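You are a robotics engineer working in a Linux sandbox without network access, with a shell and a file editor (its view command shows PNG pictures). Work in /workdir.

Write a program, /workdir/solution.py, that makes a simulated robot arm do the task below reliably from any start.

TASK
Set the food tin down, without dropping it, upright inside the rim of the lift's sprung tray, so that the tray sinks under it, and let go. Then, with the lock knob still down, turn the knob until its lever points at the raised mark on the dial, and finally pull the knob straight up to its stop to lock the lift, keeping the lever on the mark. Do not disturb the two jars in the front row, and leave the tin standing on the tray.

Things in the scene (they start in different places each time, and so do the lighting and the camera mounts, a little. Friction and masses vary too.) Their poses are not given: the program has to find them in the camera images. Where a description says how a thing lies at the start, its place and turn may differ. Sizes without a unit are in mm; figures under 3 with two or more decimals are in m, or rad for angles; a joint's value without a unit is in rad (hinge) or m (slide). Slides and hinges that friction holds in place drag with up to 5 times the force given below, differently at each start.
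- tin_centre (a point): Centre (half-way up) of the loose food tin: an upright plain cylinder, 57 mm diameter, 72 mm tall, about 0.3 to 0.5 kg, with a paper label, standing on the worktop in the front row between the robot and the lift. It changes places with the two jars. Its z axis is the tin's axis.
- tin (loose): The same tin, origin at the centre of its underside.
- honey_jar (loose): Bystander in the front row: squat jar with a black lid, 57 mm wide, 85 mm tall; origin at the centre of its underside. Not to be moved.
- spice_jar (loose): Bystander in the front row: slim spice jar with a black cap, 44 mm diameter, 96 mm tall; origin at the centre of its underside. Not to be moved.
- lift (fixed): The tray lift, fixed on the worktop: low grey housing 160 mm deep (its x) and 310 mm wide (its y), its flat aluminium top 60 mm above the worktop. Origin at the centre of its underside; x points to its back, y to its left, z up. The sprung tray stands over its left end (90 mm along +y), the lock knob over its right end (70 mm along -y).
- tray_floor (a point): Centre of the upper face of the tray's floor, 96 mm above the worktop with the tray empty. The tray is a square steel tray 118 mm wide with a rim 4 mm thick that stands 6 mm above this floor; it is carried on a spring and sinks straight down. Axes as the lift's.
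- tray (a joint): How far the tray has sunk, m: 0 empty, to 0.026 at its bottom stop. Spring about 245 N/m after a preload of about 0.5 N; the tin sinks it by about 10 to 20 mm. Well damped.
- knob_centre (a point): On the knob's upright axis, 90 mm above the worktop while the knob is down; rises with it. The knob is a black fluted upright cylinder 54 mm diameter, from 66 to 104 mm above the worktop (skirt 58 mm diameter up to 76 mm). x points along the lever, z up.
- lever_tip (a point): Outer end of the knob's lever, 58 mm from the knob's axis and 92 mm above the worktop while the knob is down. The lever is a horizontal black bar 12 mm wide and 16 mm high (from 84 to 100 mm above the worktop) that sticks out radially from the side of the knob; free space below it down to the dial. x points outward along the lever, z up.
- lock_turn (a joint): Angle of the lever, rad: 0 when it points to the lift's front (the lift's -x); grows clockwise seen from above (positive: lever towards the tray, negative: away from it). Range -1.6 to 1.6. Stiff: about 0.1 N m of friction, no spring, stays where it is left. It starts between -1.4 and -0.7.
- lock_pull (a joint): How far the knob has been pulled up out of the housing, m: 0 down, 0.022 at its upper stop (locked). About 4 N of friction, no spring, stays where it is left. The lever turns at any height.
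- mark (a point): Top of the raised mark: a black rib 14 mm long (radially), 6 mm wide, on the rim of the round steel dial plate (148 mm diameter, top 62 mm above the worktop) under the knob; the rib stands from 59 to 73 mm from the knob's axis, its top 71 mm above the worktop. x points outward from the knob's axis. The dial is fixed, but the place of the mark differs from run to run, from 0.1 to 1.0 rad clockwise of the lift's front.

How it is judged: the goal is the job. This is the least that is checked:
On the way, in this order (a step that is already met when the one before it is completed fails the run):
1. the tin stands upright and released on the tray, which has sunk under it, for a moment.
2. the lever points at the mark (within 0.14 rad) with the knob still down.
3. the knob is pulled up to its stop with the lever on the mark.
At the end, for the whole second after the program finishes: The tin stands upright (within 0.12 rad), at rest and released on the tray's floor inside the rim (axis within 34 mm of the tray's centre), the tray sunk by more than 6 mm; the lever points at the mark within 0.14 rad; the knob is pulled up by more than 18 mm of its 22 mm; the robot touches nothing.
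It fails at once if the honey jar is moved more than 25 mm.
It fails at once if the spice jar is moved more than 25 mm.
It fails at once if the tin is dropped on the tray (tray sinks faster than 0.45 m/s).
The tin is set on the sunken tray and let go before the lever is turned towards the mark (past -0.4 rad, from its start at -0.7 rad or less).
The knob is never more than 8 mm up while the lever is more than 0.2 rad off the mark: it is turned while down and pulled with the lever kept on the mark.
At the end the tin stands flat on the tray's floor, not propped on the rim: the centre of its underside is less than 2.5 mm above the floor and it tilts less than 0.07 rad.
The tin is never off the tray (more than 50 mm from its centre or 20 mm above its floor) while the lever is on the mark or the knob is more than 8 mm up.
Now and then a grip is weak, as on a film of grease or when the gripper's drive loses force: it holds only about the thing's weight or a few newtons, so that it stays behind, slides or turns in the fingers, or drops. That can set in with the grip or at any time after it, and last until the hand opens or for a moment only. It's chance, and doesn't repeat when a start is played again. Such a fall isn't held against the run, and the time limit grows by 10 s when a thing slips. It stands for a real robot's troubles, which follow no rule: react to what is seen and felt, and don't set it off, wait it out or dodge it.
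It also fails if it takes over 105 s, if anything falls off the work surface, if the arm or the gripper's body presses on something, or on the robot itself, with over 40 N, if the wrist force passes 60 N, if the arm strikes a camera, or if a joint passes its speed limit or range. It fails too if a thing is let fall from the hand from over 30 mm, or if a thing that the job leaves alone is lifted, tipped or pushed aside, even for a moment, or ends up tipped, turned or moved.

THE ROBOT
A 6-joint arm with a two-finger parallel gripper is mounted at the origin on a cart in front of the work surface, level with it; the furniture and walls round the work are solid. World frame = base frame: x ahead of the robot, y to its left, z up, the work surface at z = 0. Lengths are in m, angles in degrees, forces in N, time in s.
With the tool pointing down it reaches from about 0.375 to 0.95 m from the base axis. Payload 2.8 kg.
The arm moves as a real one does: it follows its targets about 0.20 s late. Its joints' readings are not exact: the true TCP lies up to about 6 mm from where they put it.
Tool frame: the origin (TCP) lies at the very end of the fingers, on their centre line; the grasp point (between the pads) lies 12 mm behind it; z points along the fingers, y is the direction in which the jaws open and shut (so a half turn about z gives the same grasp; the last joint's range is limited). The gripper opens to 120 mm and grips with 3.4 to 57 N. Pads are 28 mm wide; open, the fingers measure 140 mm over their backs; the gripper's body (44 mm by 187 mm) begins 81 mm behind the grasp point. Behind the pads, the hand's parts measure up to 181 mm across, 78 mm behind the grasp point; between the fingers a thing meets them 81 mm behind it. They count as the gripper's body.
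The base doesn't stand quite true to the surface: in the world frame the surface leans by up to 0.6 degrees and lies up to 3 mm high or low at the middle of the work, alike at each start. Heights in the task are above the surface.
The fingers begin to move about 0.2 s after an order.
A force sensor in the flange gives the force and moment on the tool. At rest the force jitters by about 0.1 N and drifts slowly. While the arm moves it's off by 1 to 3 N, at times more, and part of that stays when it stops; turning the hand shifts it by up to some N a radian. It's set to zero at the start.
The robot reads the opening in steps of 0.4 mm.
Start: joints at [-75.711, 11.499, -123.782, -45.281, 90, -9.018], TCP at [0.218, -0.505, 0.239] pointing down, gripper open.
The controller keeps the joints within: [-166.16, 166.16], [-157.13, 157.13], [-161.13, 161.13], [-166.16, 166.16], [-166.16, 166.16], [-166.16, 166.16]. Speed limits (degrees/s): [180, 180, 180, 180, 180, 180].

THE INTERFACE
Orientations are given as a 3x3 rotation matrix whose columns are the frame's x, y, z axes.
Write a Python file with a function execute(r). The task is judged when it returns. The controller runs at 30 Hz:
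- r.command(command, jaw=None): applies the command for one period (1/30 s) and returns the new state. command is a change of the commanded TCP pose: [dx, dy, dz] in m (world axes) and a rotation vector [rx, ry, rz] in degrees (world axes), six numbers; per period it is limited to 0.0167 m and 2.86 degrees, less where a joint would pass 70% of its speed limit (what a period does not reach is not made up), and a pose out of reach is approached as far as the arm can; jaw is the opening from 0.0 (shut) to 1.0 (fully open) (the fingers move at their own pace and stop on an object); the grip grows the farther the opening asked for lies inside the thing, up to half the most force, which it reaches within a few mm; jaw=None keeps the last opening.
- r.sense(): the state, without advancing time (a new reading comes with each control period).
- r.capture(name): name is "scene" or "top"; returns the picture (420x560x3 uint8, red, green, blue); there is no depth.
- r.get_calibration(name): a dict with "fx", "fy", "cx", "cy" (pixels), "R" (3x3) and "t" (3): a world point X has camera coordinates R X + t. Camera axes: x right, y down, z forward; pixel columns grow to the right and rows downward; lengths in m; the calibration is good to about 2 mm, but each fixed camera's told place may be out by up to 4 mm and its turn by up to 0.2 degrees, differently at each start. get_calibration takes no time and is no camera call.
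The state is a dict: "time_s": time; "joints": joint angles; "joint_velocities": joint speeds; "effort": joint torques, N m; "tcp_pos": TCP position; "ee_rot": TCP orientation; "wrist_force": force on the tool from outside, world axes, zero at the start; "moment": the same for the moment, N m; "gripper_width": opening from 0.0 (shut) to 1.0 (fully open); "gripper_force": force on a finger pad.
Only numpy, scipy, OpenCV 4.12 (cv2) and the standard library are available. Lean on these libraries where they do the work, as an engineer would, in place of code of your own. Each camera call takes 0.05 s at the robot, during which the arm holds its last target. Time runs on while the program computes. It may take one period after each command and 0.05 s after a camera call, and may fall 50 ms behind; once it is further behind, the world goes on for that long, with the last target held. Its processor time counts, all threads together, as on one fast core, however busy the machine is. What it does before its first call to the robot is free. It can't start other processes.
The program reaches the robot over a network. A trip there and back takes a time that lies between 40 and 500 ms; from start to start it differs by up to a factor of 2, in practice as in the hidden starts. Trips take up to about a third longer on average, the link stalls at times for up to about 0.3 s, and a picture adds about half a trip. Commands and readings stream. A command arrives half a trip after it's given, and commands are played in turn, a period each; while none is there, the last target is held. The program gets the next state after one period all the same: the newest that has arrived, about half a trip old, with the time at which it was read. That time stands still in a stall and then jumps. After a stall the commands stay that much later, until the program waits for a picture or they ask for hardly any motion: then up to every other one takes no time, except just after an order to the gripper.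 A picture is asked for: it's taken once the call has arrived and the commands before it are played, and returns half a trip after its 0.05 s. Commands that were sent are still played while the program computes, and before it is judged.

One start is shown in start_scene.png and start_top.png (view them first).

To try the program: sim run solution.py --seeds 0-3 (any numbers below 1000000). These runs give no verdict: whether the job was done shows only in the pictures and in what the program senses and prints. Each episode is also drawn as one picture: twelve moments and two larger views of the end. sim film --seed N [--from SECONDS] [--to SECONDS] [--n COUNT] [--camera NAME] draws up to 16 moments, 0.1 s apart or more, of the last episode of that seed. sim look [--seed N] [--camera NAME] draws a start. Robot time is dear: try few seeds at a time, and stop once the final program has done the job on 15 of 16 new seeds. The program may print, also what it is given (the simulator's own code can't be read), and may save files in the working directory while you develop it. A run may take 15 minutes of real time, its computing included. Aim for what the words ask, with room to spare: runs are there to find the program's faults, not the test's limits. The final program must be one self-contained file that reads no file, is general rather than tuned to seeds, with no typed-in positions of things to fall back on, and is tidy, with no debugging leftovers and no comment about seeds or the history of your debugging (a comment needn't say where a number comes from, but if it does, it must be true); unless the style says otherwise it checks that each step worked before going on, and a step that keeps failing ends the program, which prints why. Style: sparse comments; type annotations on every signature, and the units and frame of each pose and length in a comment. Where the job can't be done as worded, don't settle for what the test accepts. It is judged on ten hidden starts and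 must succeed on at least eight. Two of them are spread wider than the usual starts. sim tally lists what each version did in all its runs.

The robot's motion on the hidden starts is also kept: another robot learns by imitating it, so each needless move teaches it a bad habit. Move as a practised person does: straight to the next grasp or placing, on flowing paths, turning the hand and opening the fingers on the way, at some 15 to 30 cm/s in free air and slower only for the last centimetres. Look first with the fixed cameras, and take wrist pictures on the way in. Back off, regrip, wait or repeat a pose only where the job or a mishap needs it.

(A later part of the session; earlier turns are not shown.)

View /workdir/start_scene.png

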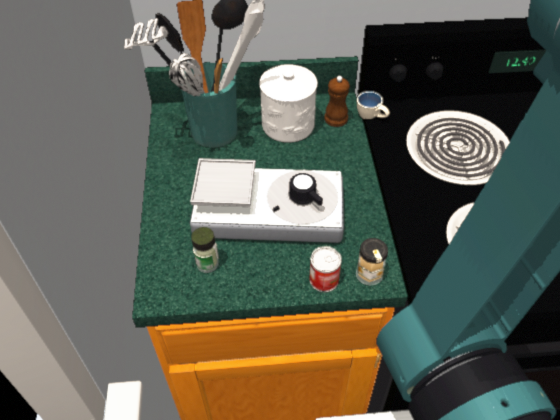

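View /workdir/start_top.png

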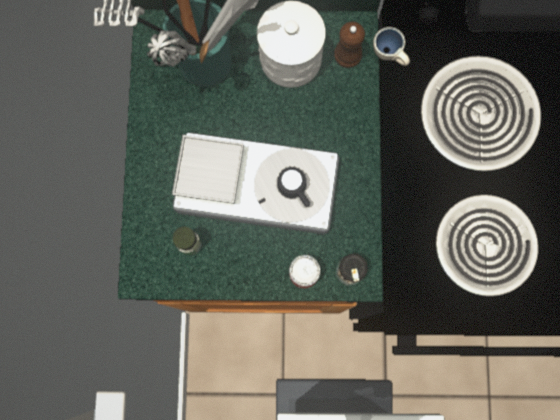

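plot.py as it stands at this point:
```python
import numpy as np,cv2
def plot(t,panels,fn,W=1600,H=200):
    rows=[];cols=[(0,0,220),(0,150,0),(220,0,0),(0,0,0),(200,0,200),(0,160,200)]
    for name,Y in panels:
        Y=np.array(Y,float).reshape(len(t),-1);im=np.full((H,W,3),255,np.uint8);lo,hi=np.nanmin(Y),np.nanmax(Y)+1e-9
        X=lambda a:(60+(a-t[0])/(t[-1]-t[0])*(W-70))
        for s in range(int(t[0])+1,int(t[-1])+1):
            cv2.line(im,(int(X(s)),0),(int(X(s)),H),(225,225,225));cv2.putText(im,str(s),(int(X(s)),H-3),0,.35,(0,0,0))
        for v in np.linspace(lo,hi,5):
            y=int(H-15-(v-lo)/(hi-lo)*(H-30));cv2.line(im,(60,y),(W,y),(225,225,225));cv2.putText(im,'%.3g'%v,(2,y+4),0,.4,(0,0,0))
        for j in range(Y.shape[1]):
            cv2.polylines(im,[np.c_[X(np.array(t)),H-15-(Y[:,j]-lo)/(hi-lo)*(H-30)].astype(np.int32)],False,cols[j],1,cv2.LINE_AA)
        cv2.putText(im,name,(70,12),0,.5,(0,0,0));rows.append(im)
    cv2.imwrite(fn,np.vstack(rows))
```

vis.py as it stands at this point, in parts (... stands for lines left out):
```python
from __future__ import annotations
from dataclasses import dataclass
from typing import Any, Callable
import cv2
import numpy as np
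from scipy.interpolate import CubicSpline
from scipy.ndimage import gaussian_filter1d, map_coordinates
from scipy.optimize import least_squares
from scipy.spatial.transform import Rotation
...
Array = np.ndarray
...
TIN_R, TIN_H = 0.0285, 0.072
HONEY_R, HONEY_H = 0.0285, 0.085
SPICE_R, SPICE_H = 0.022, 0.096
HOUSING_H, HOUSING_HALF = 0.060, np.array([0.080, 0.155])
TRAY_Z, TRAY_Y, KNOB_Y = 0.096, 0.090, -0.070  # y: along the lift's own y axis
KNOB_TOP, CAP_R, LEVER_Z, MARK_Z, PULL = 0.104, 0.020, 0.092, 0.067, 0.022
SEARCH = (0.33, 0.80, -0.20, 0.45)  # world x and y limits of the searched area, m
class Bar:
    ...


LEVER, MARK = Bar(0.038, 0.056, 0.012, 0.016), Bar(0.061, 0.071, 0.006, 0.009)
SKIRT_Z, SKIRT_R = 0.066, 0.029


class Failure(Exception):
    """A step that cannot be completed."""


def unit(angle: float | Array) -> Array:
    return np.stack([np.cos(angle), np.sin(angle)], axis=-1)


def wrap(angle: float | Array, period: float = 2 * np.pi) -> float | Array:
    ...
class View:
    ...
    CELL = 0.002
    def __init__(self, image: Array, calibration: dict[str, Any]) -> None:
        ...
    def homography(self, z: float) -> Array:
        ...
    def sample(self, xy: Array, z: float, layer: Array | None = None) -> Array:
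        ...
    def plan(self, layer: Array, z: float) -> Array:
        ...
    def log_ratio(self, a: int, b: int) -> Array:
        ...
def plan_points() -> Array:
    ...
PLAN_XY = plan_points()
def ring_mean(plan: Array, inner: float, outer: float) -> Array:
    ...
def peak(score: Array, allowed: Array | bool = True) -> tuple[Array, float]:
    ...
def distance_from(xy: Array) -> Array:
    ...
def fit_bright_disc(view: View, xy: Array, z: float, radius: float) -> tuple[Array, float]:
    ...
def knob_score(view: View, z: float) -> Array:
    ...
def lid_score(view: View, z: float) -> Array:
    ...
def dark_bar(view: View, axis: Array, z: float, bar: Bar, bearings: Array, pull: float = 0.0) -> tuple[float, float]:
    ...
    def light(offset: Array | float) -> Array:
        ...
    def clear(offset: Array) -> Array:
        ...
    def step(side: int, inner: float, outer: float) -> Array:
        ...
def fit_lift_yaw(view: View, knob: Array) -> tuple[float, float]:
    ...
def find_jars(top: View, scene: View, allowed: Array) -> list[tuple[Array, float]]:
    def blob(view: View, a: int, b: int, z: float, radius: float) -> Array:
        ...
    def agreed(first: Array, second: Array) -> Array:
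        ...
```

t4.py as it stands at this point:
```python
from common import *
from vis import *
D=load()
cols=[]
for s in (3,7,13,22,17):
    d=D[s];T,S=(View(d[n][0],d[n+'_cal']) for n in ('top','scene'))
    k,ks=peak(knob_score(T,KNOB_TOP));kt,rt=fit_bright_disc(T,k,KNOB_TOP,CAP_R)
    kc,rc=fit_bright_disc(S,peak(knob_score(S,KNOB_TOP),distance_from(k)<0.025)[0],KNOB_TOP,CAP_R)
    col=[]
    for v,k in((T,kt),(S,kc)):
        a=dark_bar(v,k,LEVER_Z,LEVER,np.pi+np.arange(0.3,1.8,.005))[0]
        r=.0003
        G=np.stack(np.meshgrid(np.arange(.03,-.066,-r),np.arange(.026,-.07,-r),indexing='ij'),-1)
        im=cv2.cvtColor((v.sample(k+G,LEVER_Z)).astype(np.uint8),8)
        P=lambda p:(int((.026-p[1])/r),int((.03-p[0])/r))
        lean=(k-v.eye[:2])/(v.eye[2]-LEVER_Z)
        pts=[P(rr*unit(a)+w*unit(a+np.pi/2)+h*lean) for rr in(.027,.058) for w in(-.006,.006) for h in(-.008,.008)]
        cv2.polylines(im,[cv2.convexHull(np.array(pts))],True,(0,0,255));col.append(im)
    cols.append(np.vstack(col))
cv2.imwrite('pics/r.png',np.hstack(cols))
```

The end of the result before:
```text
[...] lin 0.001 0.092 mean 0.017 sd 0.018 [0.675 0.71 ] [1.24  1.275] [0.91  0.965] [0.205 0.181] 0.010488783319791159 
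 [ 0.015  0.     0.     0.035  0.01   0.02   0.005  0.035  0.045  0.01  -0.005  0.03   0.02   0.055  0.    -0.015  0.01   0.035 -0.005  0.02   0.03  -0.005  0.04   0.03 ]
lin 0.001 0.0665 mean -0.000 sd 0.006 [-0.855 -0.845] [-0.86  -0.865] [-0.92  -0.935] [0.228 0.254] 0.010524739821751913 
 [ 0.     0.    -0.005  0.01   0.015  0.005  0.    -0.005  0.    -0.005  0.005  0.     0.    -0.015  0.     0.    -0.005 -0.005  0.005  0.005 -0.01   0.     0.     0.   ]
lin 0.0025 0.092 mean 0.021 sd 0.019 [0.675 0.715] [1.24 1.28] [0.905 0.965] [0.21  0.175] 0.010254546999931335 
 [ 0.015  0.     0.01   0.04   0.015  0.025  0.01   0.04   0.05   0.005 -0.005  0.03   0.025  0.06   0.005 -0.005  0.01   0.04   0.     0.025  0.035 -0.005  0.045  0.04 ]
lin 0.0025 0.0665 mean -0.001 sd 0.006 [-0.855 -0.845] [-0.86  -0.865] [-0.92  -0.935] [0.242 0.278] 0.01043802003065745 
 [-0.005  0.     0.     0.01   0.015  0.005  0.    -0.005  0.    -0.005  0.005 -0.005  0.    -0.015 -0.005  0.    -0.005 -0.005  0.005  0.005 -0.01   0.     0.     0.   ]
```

```bash
cd /workdir; cat > solution.py <<'E'
"""Set the tin on the sprung tray, turn the lock knob to the mark and pull it up.

Positions are in the world (base) frame and in m, angles in rad, forces in N, unless noted.
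A bearing or yaw is measured from world x, anticlockwise seen from above.
"""
from __future__ import annotations

from dataclasses import dataclass
from typing import Any, Callable

import cv2
import numpy as np
from scipy.ndimage import gaussian_filter1d, map_coordinates
from scipy.optimize import least_squares
from scipy.spatial.transform import Rotation

cv2.setNumThreads(1)
Array = np.ndarray
State = dict[str, Any]

# Sizes, and heights above the worktop, m.
TIN_R, TIN_H = 0.0285, 0.072
HONEY_R, HONEY_H = 0.0285, 0.085
SPICE_R, SPICE_H = 0.022, 0.096
HOUSING_H, TRAY_Z, RIM_Z = 0.060, 0.096, 0.102
KNOB_R, KNOB_TOP, CAP_R, SKIRT_R, SKIRT_Z, STROKE = 0.027, 0.104, 0.020, 0.029, 0.066, 0.022
# In the lift's frame, m.
HOUSING_HALF, TRAY_HALF, TRAY_Y, KNOB_Y = np.array([0.080, 0.155]), 0.059, 0.090, -0.070
# Limits of the searched area: world x, x, y, y, m.
SEARCH = (0.33, 0.80, -0.20, 0.45)

DT = 1 / 30  # s
START_TCP, START_YAW = np.array([0.218, -0.505, 0.239]), np.radians(-66.693)  # commanded start pose, world
JAW_MAX, JAW_OPEN, SQUEEZE = 0.120, 0.086, 0.010  # m
PAD_HALF, FINGER_THICK = 0.014, 0.010  # m
TIN_GRIP_Z, KNOB_GRIP_Z = 0.040, 0.083  # TCP above the tin's underside and above the worktop, m
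TRAY_SINK = 0.017  # how far the tin is lowered with the tray, m
FAST, SLOW, ACCEL, TURN_RATE = 0.28, 0.05, 0.7, 1.3  # m/s, m/s, m/s^2, rad/s
UP = np.array([0.0, 0.0, 1.0])
ATTEMPTS = 4


class Failure(Exception):
    """A step that cannot be completed."""


def unit(angle: float | Array) -> Array:
    return np.stack([np.cos(angle), np.sin(angle)], axis=-1)


def wrap(angle: float | Array, period: float = 2 * np.pi) -> float | Array:
    return (angle + period / 2) % period - period / 2


def at(xy: Array, z: float) -> Array:
    return np.array([xy[0], xy[1], z])


def ease(u: float | Array) -> float | Array:
    """0 to 1 with a steady middle and soft ends; the peak slope is 4/3."""
    u = np.clip(u, 0, 1)
    return np.where(u < 0.25, u * u * 8 / 3, np.where(u > 0.75, 1 - (1 - u) ** 2 * 8 / 3, (4 * u - 0.5) / 3))


# ---------------------------------------------------------------- seeing

CELL = 0.002  # m per cell of a plan view
PLAN_XY = np.stack(np.meshgrid(np.arange(*SEARCH[:2], CELL), np.arange(*SEARCH[2:], CELL), indexing="ij"), axis=-1)


class View:
    """A calibrated picture, read out on horizontal planes (world, m)."""

    def __init__(self, image: Array, calibration: dict[str, Any]) -> None:
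        c = calibration
        k = np.array([[c["fx"], 0, c["cx"]], [0, c["fy"], c["cy"]], [0, 0, 1]])
        self.matrix = k @ np.column_stack([c["R"], c["t"]])
        self.eye = -np.asarray(c["R"]).T @ np.asarray(c["t"])
        self.rgb = image.astype(np.float32)
        self.grey = self.rgb @ np.full(3, 1 / 3, np.float32)

    def homography(self, z: float) -> Array:
        m = self.matrix
        return np.column_stack([m[:, 0], m[:, 1], m[:, 2] * z + m[:, 3]])

    def lean(self, xy: Array, z: float) -> Array:
        """How far a point above xy seems shifted on the plane z, per metre of its height over that plane."""
        return (xy - self.eye[:2]) / (self.eye[2] - z)

    def sample(self, xy: Array, z: float, layer: Array | None = None) -> Array:
        h = self.homography(z)
        p = xy @ h[:, :2].T + h[:, 2]
        rows_cols = [p[..., 1] / p[..., 2], p[..., 0] / p[..., 2]]
        return map_coordinates(self.grey if layer is None else layer, rows_cols, order=1, mode="nearest")

    def plan(self, layer: Array, z: float) -> Array:
        """The layer's values at PLAN_XY and height z."""
        grid = np.array([[0, CELL, SEARCH[0]], [CELL, 0, SEARCH[2]], [0, 0, 1]])
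        return cv2.warpPerspective(layer, self.homography(z) @ grid, PLAN_XY.shape[1::-1],
                                   flags=cv2.INTER_LINEAR | cv2.WARP_INVERSE_MAP, borderMode=cv2.BORDER_REPLICATE)

    def tint(self, channel: int, against: int) -> Array:
        smooth = cv2.GaussianBlur(self.rgb, (0, 0), 0.8) + 15
        return np.log(smooth[..., channel] / smooth[..., against])


@dataclass(frozen=True)
class Bar:
    """A black radial bar: its ends from the knob's axis, its section and its middle above the worktop, m."""

    inner: float
    outer: float
    width: float
    height: float
    z: float


LEVER, MARK = Bar(0.020, 0.058, 0.012, 0.016, 0.092), Bar(0.059, 0.073, 0.006, 0.009, 0.0665)


@dataclass
class Layout:
    """What the first pictures show (world, m and rad)."""

    axes: list[Array]  # the knob's axis as the top and the scene camera each place it
    yaw: float
    mark: float
    lever: float
    jars: list[tuple[Array, float]]  # centre and radius

    @property
    def knob(self) -> Array:
        return fuse(*self.axes)

    @property
    def tray(self) -> Array:
        return self.knob + (TRAY_Y - KNOB_Y) * unit(self.yaw + np.pi / 2)

    def local(self, xy: Array) -> Array:
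        """World xy in the lift's frame."""
        return (xy - self.knob) @ np.stack([unit(self.yaw), unit(self.yaw + np.pi / 2)]).T + (0, KNOB_Y)


def fuse(top: Array, scene: Array) -> Array:
    """The slanting scene camera is the less sure one along x."""
    return top + (scene - top) * (0.35, 0.5)


def ring_mean(plan: Array, inner: float, outer: float) -> Array:
    n = int(outer / CELL) + 1
    radius = np.hypot(*np.mgrid[-n:n + 1, -n:n + 1]) * CELL
    kernel = ((radius >= inner) & (radius <= outer)).astype(np.float32)
    return cv2.filter2D(plan, -1, kernel / kernel.sum(), borderType=cv2.BORDER_REPLICATE)


def blob(plan: Array, radius: float) -> Array:
    return ring_mean(plan, 0, radius) - ring_mean(plan, radius + 0.004, radius + 0.014)


def peak(score: Array, allowed: Array | bool = True) -> tuple[Array, float]:
    score = np.where(allowed, score, -np.inf)
    index = np.unravel_index(np.argmax(score), score.shape)
    return PLAN_XY[index].copy(), float(score[index])


def distance_from(xy: Array) -> Array:
    return np.linalg.norm(PLAN_XY - xy, axis=-1)


def box_distance(xy: Array, half: Array | float) -> Array:
    return np.linalg.norm(np.maximum(np.abs(xy) - half, 0), axis=-1)


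def fit_disc(view: View, xy: Array, z: float, radius: float) -> tuple[Array, float]:
    """Centre of a bright disc near xy at height z, and the share of its outline that fits the radius."""
    rays = unit(np.linspace(0, 2 * np.pi, 48, endpoint=False))
    for reach in (0.008, 0.004):
        radii = radius + np.arange(-reach, reach, 0.00025)
        profile = view.sample(xy + rays[:, None] * radii[:, None], z)
        fall = gaussian_filter1d(profile, 4, axis=1, order=1, mode="nearest")
        edge = xy + rays * radii[fall.argmin(axis=1)][:, None]
        xy = least_squares(lambda p: np.linalg.norm(edge - p[:2], axis=1) - p[2], [*xy, radius],
                           loss="cauchy", f_scale=0.0007, x_scale=0.001).x[:2]
    return xy, float(np.mean(np.abs(np.linalg.norm(edge - xy, axis=1) - radius) < 0.002))


def find_knob(view: View, allowed: Array | bool = True) -> Array:
    """The knob's axis, from its white cap in a black ring on the bright dial."""
    grey = view.plan(view.grey, KNOB_TOP)
    bright = np.minimum(ring_mean(grey, 0, CAP_R - 0.002), ring_mean(grey, 0.036, 0.060))
    xy, _ = peak(bright - ring_mean(grey, CAP_R + 0.002, KNOB_R - 0.001), allowed)
    xy, fit = fit_disc(view, xy, KNOB_TOP, CAP_R)
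    if fit < 0.7:
        raise Failure("the knob is not to be seen")
    return xy


def find_lift_yaw(view: View, knob: Array) -> float:
    hx, hy = HOUSING_HALF - 0.004
    xs, ys = np.linspace(0.015 - hx, hx - 0.015, 12), np.linspace(0.015 - hy, hy - 0.015, 30)
    outline = np.array([(-hx, y, -1, 0) for y in ys] + [(hx, y, 1, 0) for y in ys if y < 0.02]
                       + [(x, -hy, 0, -1) for x in xs])
    edge, normal = outline[:, :2] - (0, KNOB_Y), outline[:, 2:]
    yaws = np.arange(-0.8, 0.8, 0.005)
    axes = np.stack([unit(yaws), unit(yaws + np.pi / 2)], axis=1)
    inside, outside = (view.sample(knob + (edge + d * normal) @ axes, HOUSING_H) for d in (-0.003, 0.003))
    return float(yaws[(inside - outside).mean(axis=1).argmax()])


def find_bar(view: View, axis: Array, bar: Bar, bearings: Array, pull: float = 0.0) -> tuple[float, float]:
    """The bearing at which the bar's outline best meets dark-to-light edges, and those edges' contrast."""
    z, lean, along = bar.z + pull, view.lean(axis, bar.z + pull), unit(bearings)
    spans = np.stack([along * (bar.outer - bar.inner), unit(bearings + np.pi / 2) * bar.width,
                      np.broadcast_to(lean * bar.height, along.shape)], axis=1) / 2
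    sides = np.concatenate([spans, -spans], axis=1)
    lengths = np.linalg.norm(sides, axis=-1, keepdims=True)
    normals = sides[..., ::-1] * (1, -1) / lengths
    middles = np.sign(np.round(normals @ spans.swapaxes(1, 2), 9)) @ spans
    outline = (along[:, None, None] * (bar.outer + bar.inner) / 2 + middles[:, :, None]
               + sides[:, :, None] * np.linspace(-0.8, 0.8, 9)[:, None])
    height = np.clip(outline @ lean / (lean @ lean), SKIRT_Z - bar.z, KNOB_TOP - bar.z)
    off_knob = np.linalg.norm(outline - height[..., None] * lean, axis=-1) - SKIRT_R
    weight = np.clip(off_knob / 0.003, 0, 1) * lengths
    light = np.array([np.average(np.log(view.sample(axis + outline + d * normals[:, :, None], z) + 60),
                                 axis=(1, 2), weights=weight) for d in np.arange(-0.0035, 0.0021, 0.0005)])
    contrast = gaussian_filter1d((light[4:] - light[:-4]).max(axis=0), 3)
    return float(bearings[contrast.argmax()]), float(contrast.max())


def find_bar_in_both(views: list[View], axes: list[Array], bar: Bar, bearings: Array, pull: float = 0.0) -> float:
    found = np.array([find_bar(view, axis, bar, bearings, pull) for view, axis in zip(views, axes)])
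    print("   bar", found.round(3).tolist())
    if found[:, 1].max() < 0.12:
        raise Failure("the lever or the mark is not to be seen")
    return float(found[:, 0].mean() if np.ptp(found[:, 0]) < 0.12 else found[found[:, 1].argmax(), 0])


def find_pull(scene: View, axis: Array) -> float:
    """How far the knob is up, m, from the height of its cap."""
    pulls = np.arange(-0.004, STROKE + 0.008, 0.0005)
    rays = unit(np.linspace(0, 2 * np.pi, 48, endpoint=False))
    contrast = [np.mean(scene.sample(axis + rays * (CAP_R - 0.002), KNOB_TOP + pull)
                        - scene.sample(axis + rays * (CAP_R + 0.001), KNOB_TOP + pull)) for pull in pulls]
    return float(pulls[np.argmax(contrast)])


def find_jars(views: list[View], allowed: Array) -> list[tuple[Array, float]]:
    def agreed(first: Array, second: Array) -> Array:
        return np.maximum(first, 0) * np.maximum(cv2.dilate(second, np.ones((9, 9))), 0)

    top, scene = views
    allowed = allowed & (ring_mean(top.plan(top.grey, HONEY_H), 0, 0.02) < 150)
    spice, _ = peak(agreed(*(blob(view.plan(view.tint(1, 2), SPICE_H), SPICE_R) for view in views)), allowed)
    honey, _ = peak(agreed(blob(top.plan(top.tint(0, 1), HONEY_H - 0.02), HONEY_R),
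                           blob(scene.plan(scene.tint(0, 2), HONEY_H / 2), HONEY_R)),
                    allowed & (distance_from(spice) > 0.045))
    return [(honey, HONEY_R), (spice, SPICE_R)]


def find_standing_tin(views: list[View], layout: Layout) -> Array | None:
    """Centre of the tin's underside if it stands on the worktop."""
    top, scene = views
    beside_lift = box_distance(layout.local(PLAN_XY), HOUSING_HALF) > 0.02
    rough, _ = peak(blob(top.plan(top.rgb.min(axis=2), TIN_H), TIN_R - 0.002), beside_lift)
    from_top, fit = fit_disc(top, rough, TIN_H, TIN_R)
    expected = from_top + layout.axes[1] - layout.axes[0]
    from_scene, _ = fit_disc(scene, expected, TIN_H, TIN_R)
    if fit < 0.7:
        return None
    return at(fuse(from_top, from_scene if np.linalg.norm(from_scene - expected) < 0.005 else expected), 0.0)


def survey(views: list[View]) -> tuple[Layout, Array]:
    top, scene = views
    axis = find_knob(top)
    axes = [axis, find_knob(scene, distance_from(axis) < 0.025)]
    yaw = find_lift_yaw(top, axis)
    front = yaw + np.pi
    layout = Layout(axes, yaw, mark=find_bar_in_both(views, axes, MARK, front + np.arange(-1.4, 0.3, 0.005)),
                    lever=find_bar_in_both(views, axes, LEVER, front + np.arange(0.4, 1.7, 0.005)), jars=[])
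    tin = find_standing_tin(views, layout)
    if tin is None:
        raise Failure("the tin is not to be seen")
    local = layout.local(PLAN_XY)
    front_row = (box_distance(local, HOUSING_HALF) > 0.015) & (local[..., 0] < 0.04)
    layout.jars = find_jars(views, front_row & (distance_from(tin[:2]) > 0.045))
    return layout, tin


# ---------------------------------------------------------------- moving

def pointing_down(yaw: float) -> Rotation:
    return Rotation.from_euler("xz", [np.pi, yaw])


def yaw_of(state: State) -> float:
    return float(np.arctan2(state["ee_rot"][1][0], state["ee_rot"][0][0]))


def rounded(points: list[Array], blend: float) -> Array:
    """A path through the points, in steps of 1 mm, with its corners rounded over up to `blend`."""
    points = [p for i, p in enumerate(points) if i == 0 or np.linalg.norm(p - points[i - 1]) > 1e-6]
    path, u = [points[0]], np.linspace(0, 1, 40)[:, None]
    for i in range(1, len(points) - 1):
        corner, ends = points[i], []
        for j in (i - 1, i + 1):
            length = np.linalg.norm(points[j] - corner)
            share = 0.7 if j in (0, len(points) - 1) else 0.5
            ends.append(corner + (points[j] - corner) * min(blend / length, share))
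        path.extend((1 - u) ** 2 * ends[0] + 2 * u * (1 - u) * corner + u ** 2 * ends[1])
    path = np.array([*path, points[-1]])
    s = np.concatenate([[0], np.cumsum(np.linalg.norm(np.diff(path, axis=0), axis=1))])
    even = np.linspace(0, s[-1], max(int(s[-1] / 0.001), 5))
    return np.column_stack([np.interp(even, s, coordinate) for coordinate in path.T])


class Arm:
    """Keeps the commanded TCP pose (world, m) and jaw opening (m), and streams changes to them."""

    def __init__(self, robot: Any) -> None:
        self.robot = robot
        self.pos, self.rot, self.jaw = START_TCP.copy(), pointing_down(START_YAW), JAW_MAX
        self.states: list[State] = [robot.sense()]

    @property
    def state(self) -> State:
        return self.states[-1]

    @property
    def yaw(self) -> float:
        return yaw_of({"ee_rot": self.rot.as_matrix()})

    @property
    def width(self) -> float:
        return self.state["gripper_width"] * JAW_MAX

    def force(self, count: int = 3) -> Array:
        return np.mean([s["wrist_force"] for s in self.states[-count:]], axis=0)

    def look(self, name: str) -> View:
        return View(self.robot.capture(name), self.robot.get_calibration(name))

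    def look_both(self) -> list[View]:
        return [self.look("top"), self.look("scene")]

    def step(self, pos: Array | None = None, rot: Rotation | None = None, jaw: float | None = None) -> None:
        shift = np.zeros(3) if pos is None else pos - self.pos
        turn = np.zeros(3) if rot is None else (rot * self.rot.inv()).as_rotvec(degrees=True)
        shift = shift / max(1.0, np.linalg.norm(shift) / 0.015)
        turn = turn / max(1.0, np.linalg.norm(turn) / 2.8)
        self.pos, self.rot = self.pos + shift, Rotation.from_rotvec(turn, degrees=True) * self.rot
        self.jaw = self.jaw if jaw is None else jaw
        self.states.append(self.robot.command([*shift, *turn], None if jaw is None else jaw / JAW_MAX))

    def wait(self, done: Callable[[], bool], timeout: float) -> bool:
        for _ in range(round(timeout / DT)):
            if done():
                return True
            self.step()
        return done()

    def steady(self, key: str, tolerance: float, span: float = 0.1) -> bool:
        """Whether a reading has stayed put over the last `span` seconds of fresh states."""
        earlier = next((s for s in reversed(self.states) if s["time_s"] <= self.state["time_s"] - span), None)
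        return earlier is not None and bool(np.abs(self.state[key] - earlier[key]).max() < tolerance)

    def settle(self) -> None:
        self.wait(lambda: np.linalg.norm(self.state["tcp_pos"] - self.pos) < 0.003, 1.5)

    def move_jaw(self, opening: float, speed: float = 0.12) -> None:
        count = max(1, round(abs(opening - self.jaw) / speed / DT))
        for jaw in np.linspace(self.jaw, opening, count + 1)[1:]:
            self.step(jaw=jaw)

    def holds(self, diameter: float) -> bool:
        return self.width > diameter - 0.005

    def gripped(self, diameter: float) -> bool:
        """Waits for the closing fingers to stop, and tells whether they did so on a thing of this size."""
        self.wait(lambda: self.width < diameter + 0.006 and self.steady("gripper_width", 0.002, 0.06), 2.0)
        return self.holds(diameter) and self.width < diameter + 0.006

    def release(self, diameter: float) -> None:
        self.move_jaw(JAW_OPEN, 0.2)
        if not self.wait(lambda: self.width > diameter + 0.005, 2.5):
            raise Failure("the fingers do not open")

    def travel(self, points: list[Array], rot: Rotation | None = None, jaw: float | None = None, blend: float = 0.08,
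               straight: tuple[float, float] = (0.0, 0.0), slow: float = 0.0,
               stop: Callable[[], bool] = lambda: False) -> bool:
        """Moves through the points in one flow; false if `stop` ended it.

        The hand turns and the fingers move on the way, but not in its first and last `straight` metres.
        The last `slow` metres are taken gently.
        """
        path = rounded([self.pos, *points], blend)
        ds = max(np.linalg.norm(path[1] - path[0]), 1e-6)
        s = ds * np.arange(len(path))
        start_rot, start_jaw = self.rot, self.jaw
        turn = np.zeros(3) if rot is None else (rot * start_rot.inv()).as_rotvec()
        first, last = np.array(straight) * min(1.0, 0.7 * s[-1] / max(sum(straight), 1e-6))
        progress = ease((s - first) / (s[-1] - first - last))
        bend = np.linalg.norm(np.gradient(np.gradient(path, ds, axis=0), ds, axis=0), axis=1)
        speed = np.minimum(np.where(s > s[-1] - slow, SLOW, FAST), np.sqrt(1.5 * ACCEL / (bend + 1e-6)))
        speed = np.minimum(speed, TURN_RATE / (np.linalg.norm(turn) * np.gradient(progress, ds) + 1e-6))
        speed[[0, -1]] = 0.0
        reach = 2 * ACCEL * s
        squared = np.minimum.accumulate(speed ** 2 - reach) + reach
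        speed = np.sqrt(np.maximum(np.minimum.accumulate((squared + reach)[::-1])[::-1] - reach, 0))
        times = np.concatenate([[0], np.cumsum(2 * ds / (speed[1:] + speed[:-1]))])
        for t in np.arange(DT, times[-1] + DT, DT):
            if stop():
                return False
            done = np.interp(t, times, progress)
            self.step(np.array([np.interp(t, times, coordinate) for coordinate in path.T]),
                      Rotation.from_rotvec(turn * done) * start_rot,
                      None if jaw is None or jaw == start_jaw else start_jaw + (jaw - start_jaw) * done)
        return True


def round_the_base(start: Array, end: Array) -> list[Array]:
    """A via point, if the straight way would pass too near the base."""
    middle = (start + end) / 2
    radius = np.hypot(*middle[:2])
    return [at(middle[:2] * 0.46 / radius, middle[2])] if radius < 0.42 else []


# ---------------------------------------------------------------- the job

def tin_grip_yaw(tin: Array, layout: Layout, preferred: float) -> float:
    """The hand's yaw nearest to the preferred one that keeps the open fingers clear of jars and lift."""
    yaws = np.radians(np.arange(-110, 81, 5))
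    fingers = np.array([(x, side * y) for x in (-PAD_HALF, 0, PAD_HALF) for side in (-1, 1)
                        for y in (JAW_OPEN / 2, JAW_OPEN / 2 + FINGER_THICK)])
    points = tin[:2] + fingers @ np.stack([unit(yaws), unit(yaws + np.pi / 2)], axis=1)
    gaps = [np.linalg.norm(points - centre, axis=-1) - radius for centre, radius in layout.jars]
    gaps.append(box_distance(layout.local(points), HOUSING_HALF))
    clearance = np.minimum(np.min(gaps, axis=(0, 2)), 0.03)
    print("   clearance", clearance.max())
    return float(yaws[np.argmax(clearance - 0.003 * np.abs(yaws - preferred))])


def step_aside(arm: Arm, bearing: float) -> list[View]:
    """Withdraws upward and swings to the given bearing from the base, then looks."""
    above = at(arm.pos, max(arm.pos[2] + 0.03, 0.19))
    arm.travel([above, at(0.55 * unit(bearing), 0.22)], straight=(0.04, 0.0))
    arm.wait(lambda: np.linalg.norm(arm.state["tcp_pos"] - arm.pos) < 0.04, 1.0)
    return arm.look_both()


def carry_tin(arm: Arm, layout: Layout, tin: Array) -> bool:
    """Picks the standing tin (centre of its underside) and sets it on the tray; false if it was lost."""
    grip = tin + TIN_GRIP_Z * UP
    above = at(tin, max(0.19, tin[2] + TIN_H + 0.08))
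    arm.travel([*round_the_base(arm.pos, above), above, grip],
               pointing_down(tin_grip_yaw(tin, layout, START_YAW)), JAW_OPEN,
               blend=0.075, straight=(0.0, 0.09), slow=0.008)
    arm.move_jaw(2 * TIN_R - SQUEEZE)
    if not arm.gripped(2 * TIN_R):
        arm.release(0.0)
        return False
    height = RIM_Z + TIN_GRIP_Z + 0.06
    place = at(layout.tray, TRAY_Z + TIN_GRIP_Z - TRAY_SINK)
    arm.travel([at(tin, height), at(layout.tray, height), place], pointing_down(layout.yaw),
               straight=(0.08, 0.05), slow=TRAY_SINK + 0.008, stop=lambda: not arm.holds(2 * TIN_R))
    kept = arm.holds(2 * TIN_R)
    arm.release(2 * TIN_R)
    return kept


def grip_knob(arm: Arm, layout: Layout, pull: float, clear_z: float) -> bool:
    """Takes the knob with the fingers to either side of the lever, passing over at height clear_z."""
    grip = at(layout.knob, KNOB_GRIP_Z + pull)
    arm.travel([at(arm.pos, clear_z), at(layout.knob, clear_z), grip], pointing_down(layout.lever - np.pi), JAW_OPEN,
               blend=0.05, straight=(0.06, 0.07), slow=0.008)
    arm.move_jaw(2 * KNOB_R - SQUEEZE)
    return arm.gripped(2 * KNOB_R)


def turn_knob(arm: Arm, angle: float) -> bool:
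    """Turns the gripped knob, following its axis and pressing it lightly down; true if the grip felt firm."""
    first = len(arm.states)
    origin, origin_yaw = arm.state["tcp_pos"][:2], yaw_of(arm.state)
    start, start_yaw = arm.pos.copy(), arm.yaw
    count = round(max(abs(angle) * 4 / 3 / TURN_RATE, 0.4) / DT)
    off_axis, swept = 0.0, 0.01
    for i in range(1, count + 1):
        chord = unit(yaw_of(arm.state)) - unit(origin_yaw)
        off_axis += chord @ (arm.state["tcp_pos"][:2] - origin)
        swept += chord @ chord
        yaw = start_yaw + angle * ease(i / count)
        target = at(origin + off_axis / swept * (unit(yaw) - unit(start_yaw)), start[2] - 0.005)
        arm.step(arm.pos + 0.3 * (target - arm.pos), pointing_down(yaw))
    arm.wait(lambda: abs(yaw_of(arm.state) - arm.yaw) < 0.03, 1.5)
    print("   off axis", off_axis / swept, (origin - start[:2]).round(4))
    return True


def pull_knob(arm: Arm) -> bool:
    """Pulls the gripped knob straight up; true if its stop was felt."""
    base = arm.state["tcp_pos"][2]
    while True:
        risen = arm.state["tcp_pos"][2] - base
        if -arm.force()[2] > 23:
            return True
        if risen > STROKE + 0.006:
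            return False
        limit = base + max(STROKE + 0.007, risen + 0.0095)
        if arm.pos[2] > limit - 0.0003 and risen > 0.01 and arm.steady("tcp_pos", 0.0002, 0.9):
            return False
        arm.step(at(arm.pos, min(arm.pos[2] + 0.03 * DT, limit)))


def run(arm: Arm) -> None:
    layout, tin = survey(arm.look_both())
    print(layout, tin)
    if not carry_tin(arm, layout, tin):
        step_aside(arm, -0.5)
        raise Failure("tin lost")
    print("knob", grip_knob(arm, layout, 0.0, 0.205))
    arm.look_both()
    turn_knob(arm, layout.mark - layout.lever)
    for view, axis in zip(arm.look_both(), layout.axes):
        print("  held", np.round(np.subtract(find_bar(view, axis, LEVER, layout.mark + np.arange(-0.5, 0.5, 0.01)), (layout.mark, 0)), 3))
    print("pull", pull_knob(arm))
    arm.release(2 * KNOB_R)
    views = step_aside(arm, min(np.arctan2(*layout.knob[::-1]) - 0.2, -0.08))
    pull = find_pull(views[1], layout.axes[1])
    print("final", pull, find_bar_in_both(views, layout.axes, LEVER, layout.mark + np.arange(-0.5, 0.5, 0.005), pull) - layout.mark)


def execute(r: Any) -> None:
    try:
        run(Arm(r))
    except Failure as failure:
        print(f"Stopped: {failure}")
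E
cat > harness.txt <<'E'


_execute = execute
def execute(r):
    import pickle, time, traceback
    log, pics = [], []
    class P:
        def sense(s): return r.sense()
        def get_calibration(s, n): return r.get_calibration(n)
        def capture(s, n):
            im = r.capture(n); pics.append((len(log), n, im)); return im
        def command(s, c, jaw=None):
            import sys
            f = sys._getframe(1); names = []
            while f: names.append(f.f_code.co_name); f = f.f_back
            if 'HOOK' in globals(): c, jaw = HOOK(names, c, jaw, log)
            st = r.command(c, jaw); log.append((names[1:5], np.array(c), jaw, st)); return st
    try: _execute(P())
    except Exception: print(traceback.format_exc())
    cal = {n: r.get_calibration(n) for n in ("top", "scene")}
    fn = "/workdir/data/run_%.5f_%d.pkl" % (cal["top"]["t"][0], time.time() % 100000)
    print(fn)
    pickle.dump((log, pics, cal), open(fn, "wb"))
E
cat > dev.sh <<'E'
cat solution.py harness.txt $2 > dev.py; sim run dev.py --seeds $1
E
cat > pl.py <<'E'
import pickle,sys,numpy as np,cv2
from plot import plot
log,pics,cal=pickle.load(open(sys.argv[1],'rb'))
g=lambda k:np.array([l[3][k] for l in log]);C=np.cumsum([l[1] for l in log],0)+[.218,-.505,.239,0,0,-66.693];t=g('time_s')
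yaw=np.degrees(np.arctan2(g('ee_rot')[:,1,0],g('ee_rot')[:,0,0]))
plot(t,[('speed',np.linalg.norm([l[1][:3] for l in log],axis=1)*30),('z',np.c_[C[:,2],g('tcp_pos')[:,2]]),('yaw',np.c_[C[:,5],yaw]),('F',g('wrist_force')),('Fz',np.clip(g('wrist_force')[:,2],-7,7)),('Mz',g('moment')[:,2]),('w',np.c_[g('gripper_width')*120,g('gripper_force')])],'pics/p.png',H=170)
T=[cv2.resize(p[2][60:330,100:460,::-1],(400,300)) for p in pics];T+=[T[0]*0]*(-len(T)%4)
cv2.imwrite('pics/r.png',np.vstack([np.hstack(T[i:i+4]) for i in range(0,len(T),4)]))
E
sh dev.sh 1,4 2>&1 || true
```

```text
seed 1: ran (20.43 s, 0.19 s of it while the program computed)
  peaks (forces smoothed over 0.04 s; joint_speed as a share of its limit): {'wrist_N': 51.92, 'joint_speed': 0.5}
  printed:
       bar [[2.692, 0.28], [2.702, 0.314]]
       bar [[4.382, 0.302], [4.382, 0.326]]
    Layout(axes=[array([0.66406183, 0.16755371]), array([0.66612781, 0.16447723])], yaw=0.18000000000000083, mark=2.6965926535897773, lever=4.381592653589794, jars=[(array([0.444, 0.288]), 0.0285), (array([0.454, 0.134]), 0.022)]) [0.44638802 0.04232825 0.        ]
       clearance 0.03
    knob True
       off axis 0.006658009133034149 [ 0.001  -0.0003]
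      held [0.02  0.151]
      held [0.03 0.23]
    pull True
       bar [[2.717, 0.241], [2.727, 0.243]]
    final 0.022000000000000002 0.0250000000000008
    /workdir/data/run_0.15725_17808.pkl
seed 4: stopped at 13.63 s: the force at the wrist passed 60 N (13.63 s, 0.17 s of it while the program computed)
  peaks (forces smoothed over 0.04 s; joint_speed as a share of its limit): {'wrist_N': 60.15, 'joint_speed': 0.52}
  printed:
       bar [[2.137, 0.31], [2.152, 0.257]]
       bar [[3.897, 0.326], [3.907, 0.317]]
    Layout(axes=[array([0.5778295 , 0.09982143]), array([0.58066414, 0.10068282])], yaw=-0.16499999999999948, mark=2.1440926535897815, lever=3.901592653589794, jars=[(array([0.448, 0.192]), 0.0285), (array([0.432, 0.308]), 0.022)]) [0.43125409 0.09935669 0.        ]
       clearance 0.02092716720469026
    knob True
seed 1 drawn, picture: /workdir/pics/film_27_1.png
seed 4 drawn, picture: /workdir/pics/film_27_4.png
2 run
```

```bash
cd /workdir; python3 pl.py data/run_0.15725_17808.pkl; ls data | grep run
```

View /workdir/pics/p.png

View /workdir/pics/r.png

View /workdir/pics/film_27_4.png

```text
run_0.15725_17808.pkl
```

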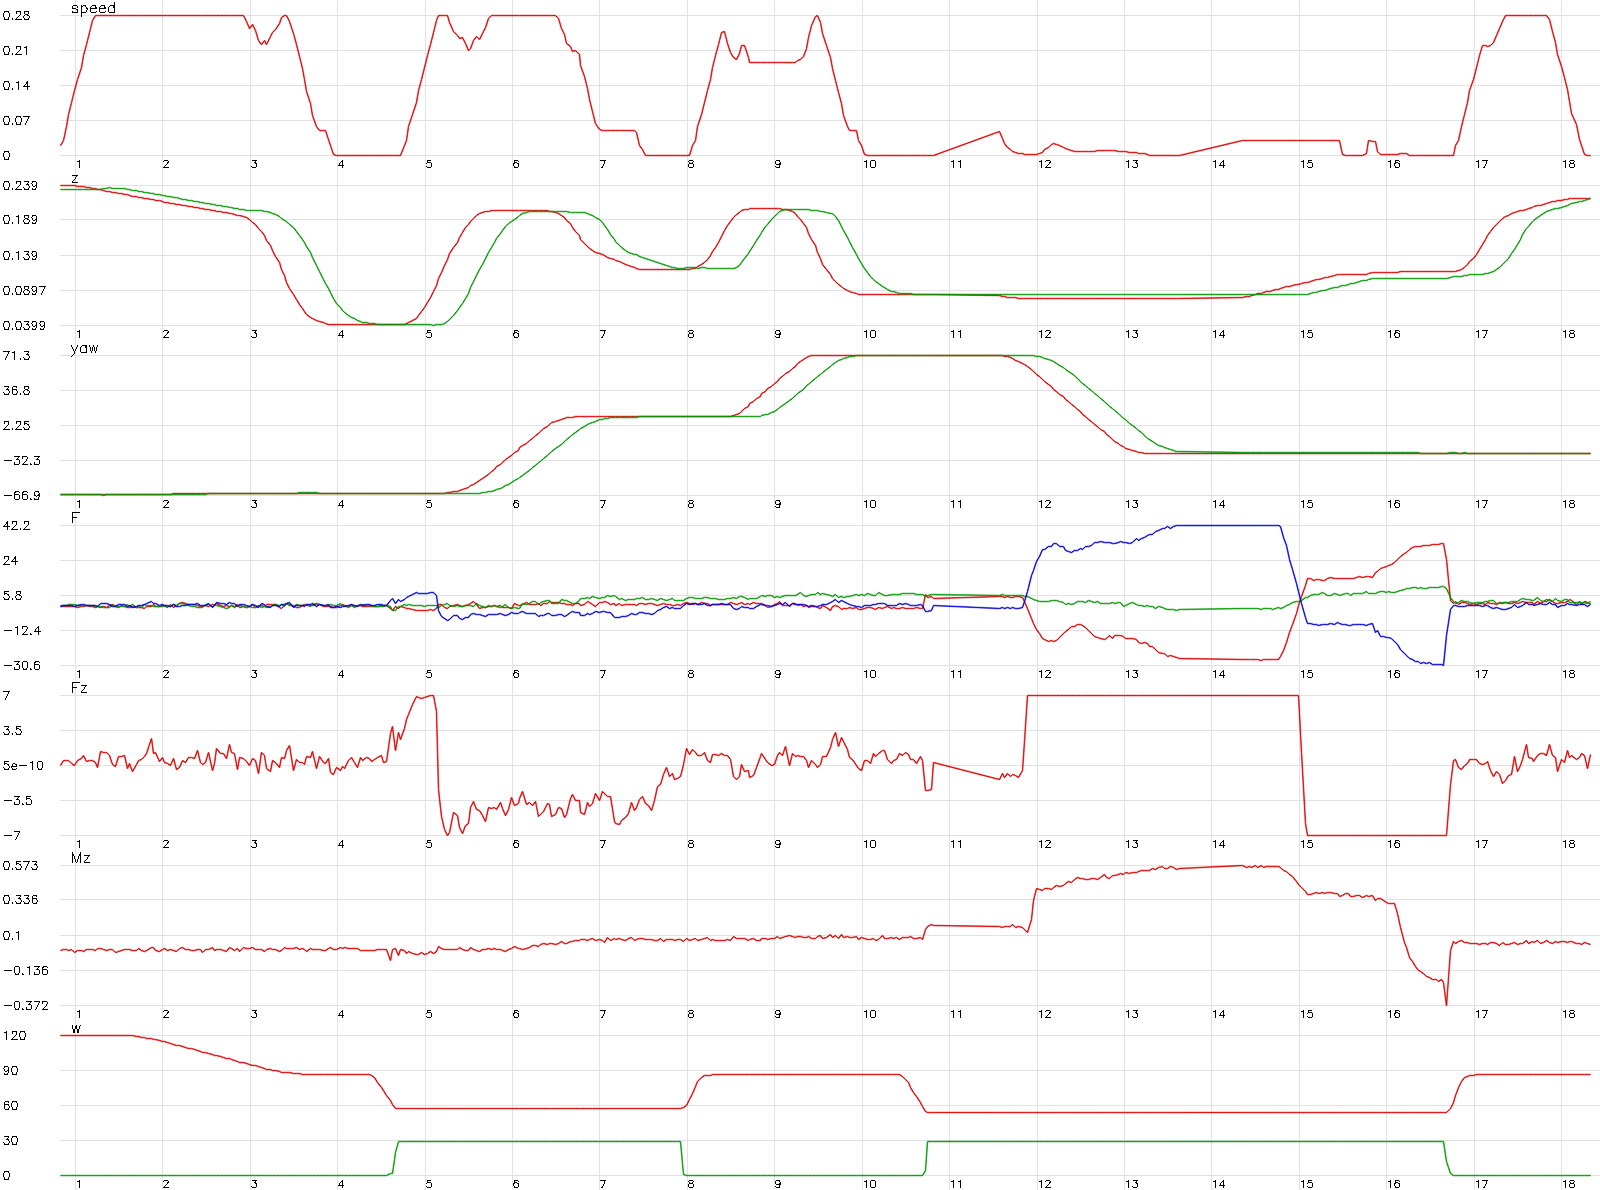

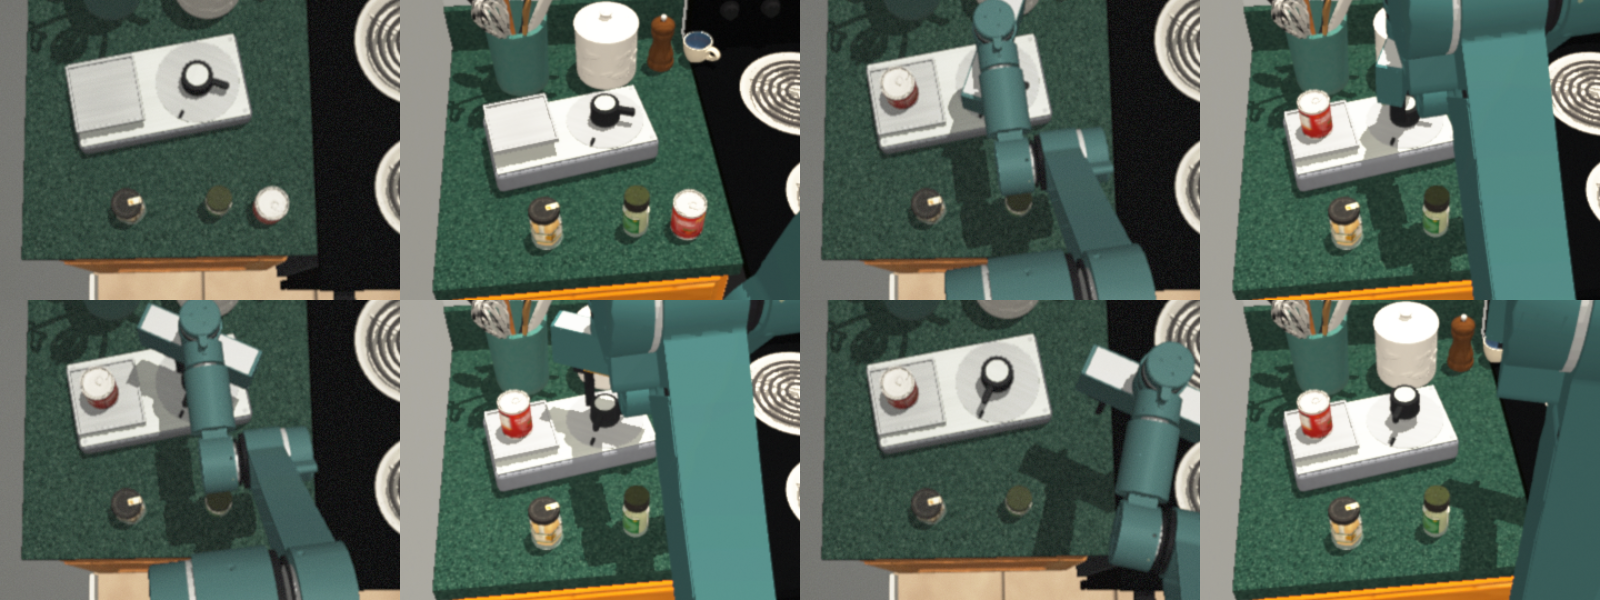

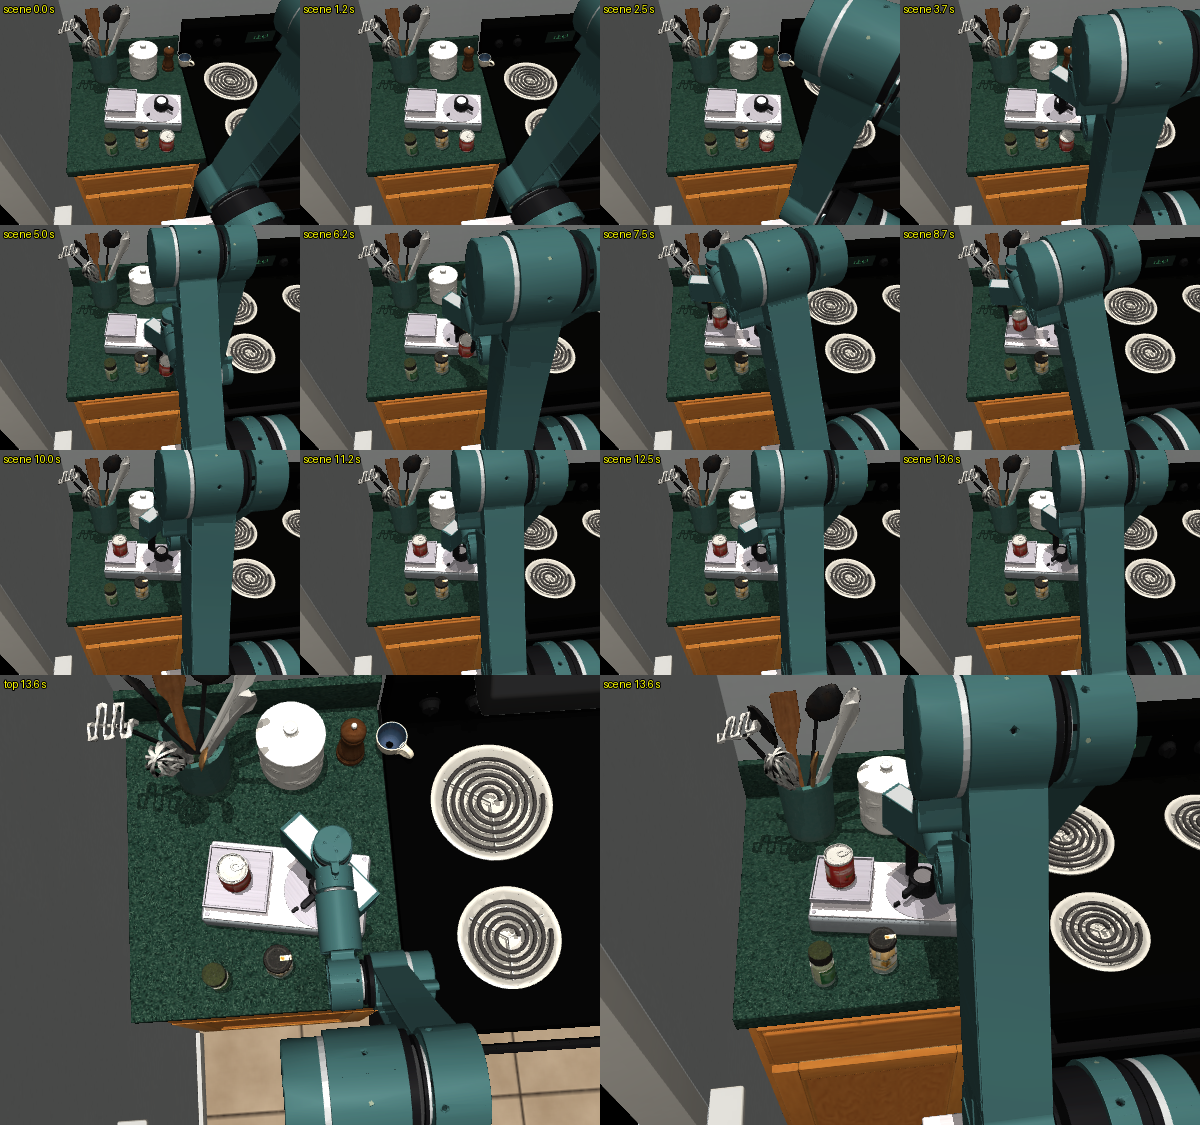

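```bash
cd /workdir; python3 - <<'E'
s=open('solution.py').read()
s=s.replace("start[2] - 0.005)","start[2])")
a=s.index('def pull_knob'); b=s.index('def run(')
s=s[:a]+'''def pull_knob(arm: Arm) -> bool:
    """Pulls the gripped knob straight up; true if its stop was felt."""
    base, drags, extra = arm.state["tcp_pos"][2], [], 0.0
    while True:
        risen, pull = arm.state["tcp_pos"][2] - base, -arm.force()[2]
        if 0.003 < risen < STROKE - 0.004:
            drags.append(pull)
        drag = float(np.median(drags)) if drags else 0.0
        at_top = risen > STROKE - 0.002
        if at_top and pull > max(drag + 4, 9):
            print("   drag", drag, risen, extra)
            return True
        if risen > STROKE + 0.005 or pull > 30 or extra > 0.005:
            return False
        limit = base + max(STROKE, risen) + ARM_SLACK + (drag + 5) / ARM_STIFFNESS + extra
        if arm.pos[2] > limit - 0.0002:
            extra += 0.0008 * DT
        arm.step(at(arm.pos, np.clip(limit, arm.pos[2], arm.pos[2] + 0.03 * DT)))


'''+s[b:]
s=s.replace("UP = np","ARM_SLACK, ARM_STIFFNESS = 0.004, 5500.0  # the arm's give when it pulls upward: m, N/m\nUP = np")
open('solution.py','w').write(s)
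s=open('harness.txt').read()
s=s.replace("except Exception:","except BaseException:")
open('harness.txt','w').write(s)
E
sh dev.sh 4-9 | grep -v -e Layout -e drawn
```

```text
seed 4: ran (19.75 s, 0.18 s of it while the program computed)
  peaks (forces smoothed over 0.04 s; joint_speed as a share of its limit): {'wrist_N': 32.18, 'joint_speed': 0.52}
  printed:
       bar [[2.137, 0.31], [2.152, 0.257]]
       bar [[3.897, 0.326], [3.907, 0.317]]
       clearance 0.02092716720469026
    knob True
       off axis 0.001924468332626114 [ 0.0016 -0.0018]
      held [0.02  0.287]
      held [0.03  0.259]
       drag 5.9296622934948395 0.02240780985840829 0.0002933333333333333
    pull True
       bar [[2.154, 0.316], [2.169, 0.289]]
    final 0.022000000000000002 0.017500000000000515
    /workdir/data/run_0.18452_17887.pkl
seed 5: ran (19.92 s, 0.17 s of it while the program computed)
  peaks (forces smoothed over 0.04 s; joint_speed as a share of its limit): {'wrist_N': 37.17, 'joint_speed': 0.49}
  printed:
       bar [[2.107, 0.276], [2.107, 0.355]]
       bar [[4.252, 0.315], [4.272, 0.386]]
       clearance 0.03
    knob True
       off axis 0.004306192193838044 [-0.0003  0.0004]
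      held [0.03  0.242]
      held [0.03  0.298]
       drag 13.584003787126683 0.022592835037883424 0.00031999999999999997
    pull True
       bar [[2.132, 0.313], [2.142, 0.376]]
    final 0.0225 0.03000000000000025
    /workdir/data/run_0.17122_17888.pkl
seed 6: stopped at 10.84 s: the force at the wrist passed 60 N (10.84 s, 0.16 s of it while the program computed)
  peaks (forces smoothed over 0.04 s; joint_speed as a share of its limit): {'wrist_N': 60.4, 'joint_speed': 0.49}
  printed:
       bar [[2.402, 0.232], [2.402, 0.246]]
       bar [[4.402, 0.24], [4.407, 0.265]]
       clearance 0.03
    Traceback (most recent call last):
      File "/workdir/dev.py", line 560, in execute
        try: _execute(P())
             ~~~~~~~~^^^^^
      File "/workdir/dev.py", line 540, in execute
        run(Arm(r))
        ~~~^^^^^^^^
      File "/workdir/dev.py", line 526, in run
        print("knob", grip_knob(arm, layout, 0.0, 0.205))
                      ~~~~~~~~~^^^^^^^^^^^^^^^^^^^^^^^^^
      File "/workdir/dev.py", line 478, in grip_knob
        return arm.gripped(2 * KNOB_R)
               ~~~~~~~~~~~^^^^^^^^^^^^
      File "/workdir/dev.py", line 381, in gripped
        self.wait(lambda: self.width < diameter + 0.006 and self.steady("gripper_width", 0.002, 0.06), 2.0)
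        ~~~~~~~~~^^^^^^^^^^^^^^^^^^^^^^^^^^^^^^^^^^^^^^^^^^^^^^^^^^^^^^^^^^^^^^^^^^^^^^^^^^^^^^^^^^^^^^^^^^
      File "/workdir/dev.py", line 360, in wait
        self.step()
        ~~~~~~~~~^^
      File "/workdir/dev.py", line 354, in step
        self.states.append(self.robot.command([*shift, *turn], None if jaw is None else jaw / JAW_MAX))
                           ~~~~~~~~~~~~~~~~~~^^^^^^^^^^^^^^^^^^^^^^^^^^^^^^^^^^^^^^^^^^^^^^^^^^^^^^^^^
      File "/workdir/dev.py", line 559, in command
        st = r.command(c, jaw); log.append((names[1:5], np.array(c), jaw, st)); return st
    Over: ended
seed 7: ran (10.57 s, 0.17 s of it while the program computed)
  peaks (forces smoothed over 0.04 s; joint_speed as a share of its limit): {'wrist_N': 3.99, 'joint_speed': 0.26}
  printed:
       bar [[2.327, 0.29], [2.322, 0.257]]
       bar [[4.422, 0.262], [4.462, 0.186]]
       clearance 0.03
    Stopped: tin lost
    /workdir/data/run_0.13928_17883.pkl
seed 8: ran (20.17 s, 0.18 s of it while the program computed)
  peaks (forces smoothed over 0.04 s; joint_speed as a share of its limit): {'wrist_N': 41.33, 'joint_speed': 0.51}
  printed:
       bar [[2.307, 0.288], [2.307, 0.266]]
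       bar [[4.127, 0.32], [4.162, 0.299]]
       clearance 0.03
    knob True
       off axis 0.0038123191799055876 [-0.002   0.0023]
      held [0.04  0.292]
      held [0.02  0.228]
       drag 12.360750550763635 0.022316573677665555 0.0002933333333333333
    pull True
       bar [[2.322, 0.282], [2.322, 0.249]]
    final 0.0225 0.015000000000000568
    /workdir/data/run_0.19776_17893.pkl
seed 9: ran (19.47 s, 0.18 s of it while the program computed)
  peaks (forces smoothed over 0.04 s; joint_speed as a share of its limit): {'wrist_N': 33.24, 'joint_speed': 0.52}
  printed:
       bar [[3.082, 0.263], [3.077, 0.311]]
       bar [[4.102, 0.308], [4.112, 0.352]]
       clearance 0.03
    knob True
       off axis 0.0057804238761946895 [-0.0014  0.0017]
      held [-0.26   0.069]
      held [-0.01   0.231]
       drag 9.578251057237786 0.022044463896992383 0.0003466666666666666
    pull True
       bar [[3.064, 0.215], [3.074, 0.27]]
    final 0.0225 -0.009999999999999343
    /workdir/data/run_0.12705_17895.pkl
6 run
```

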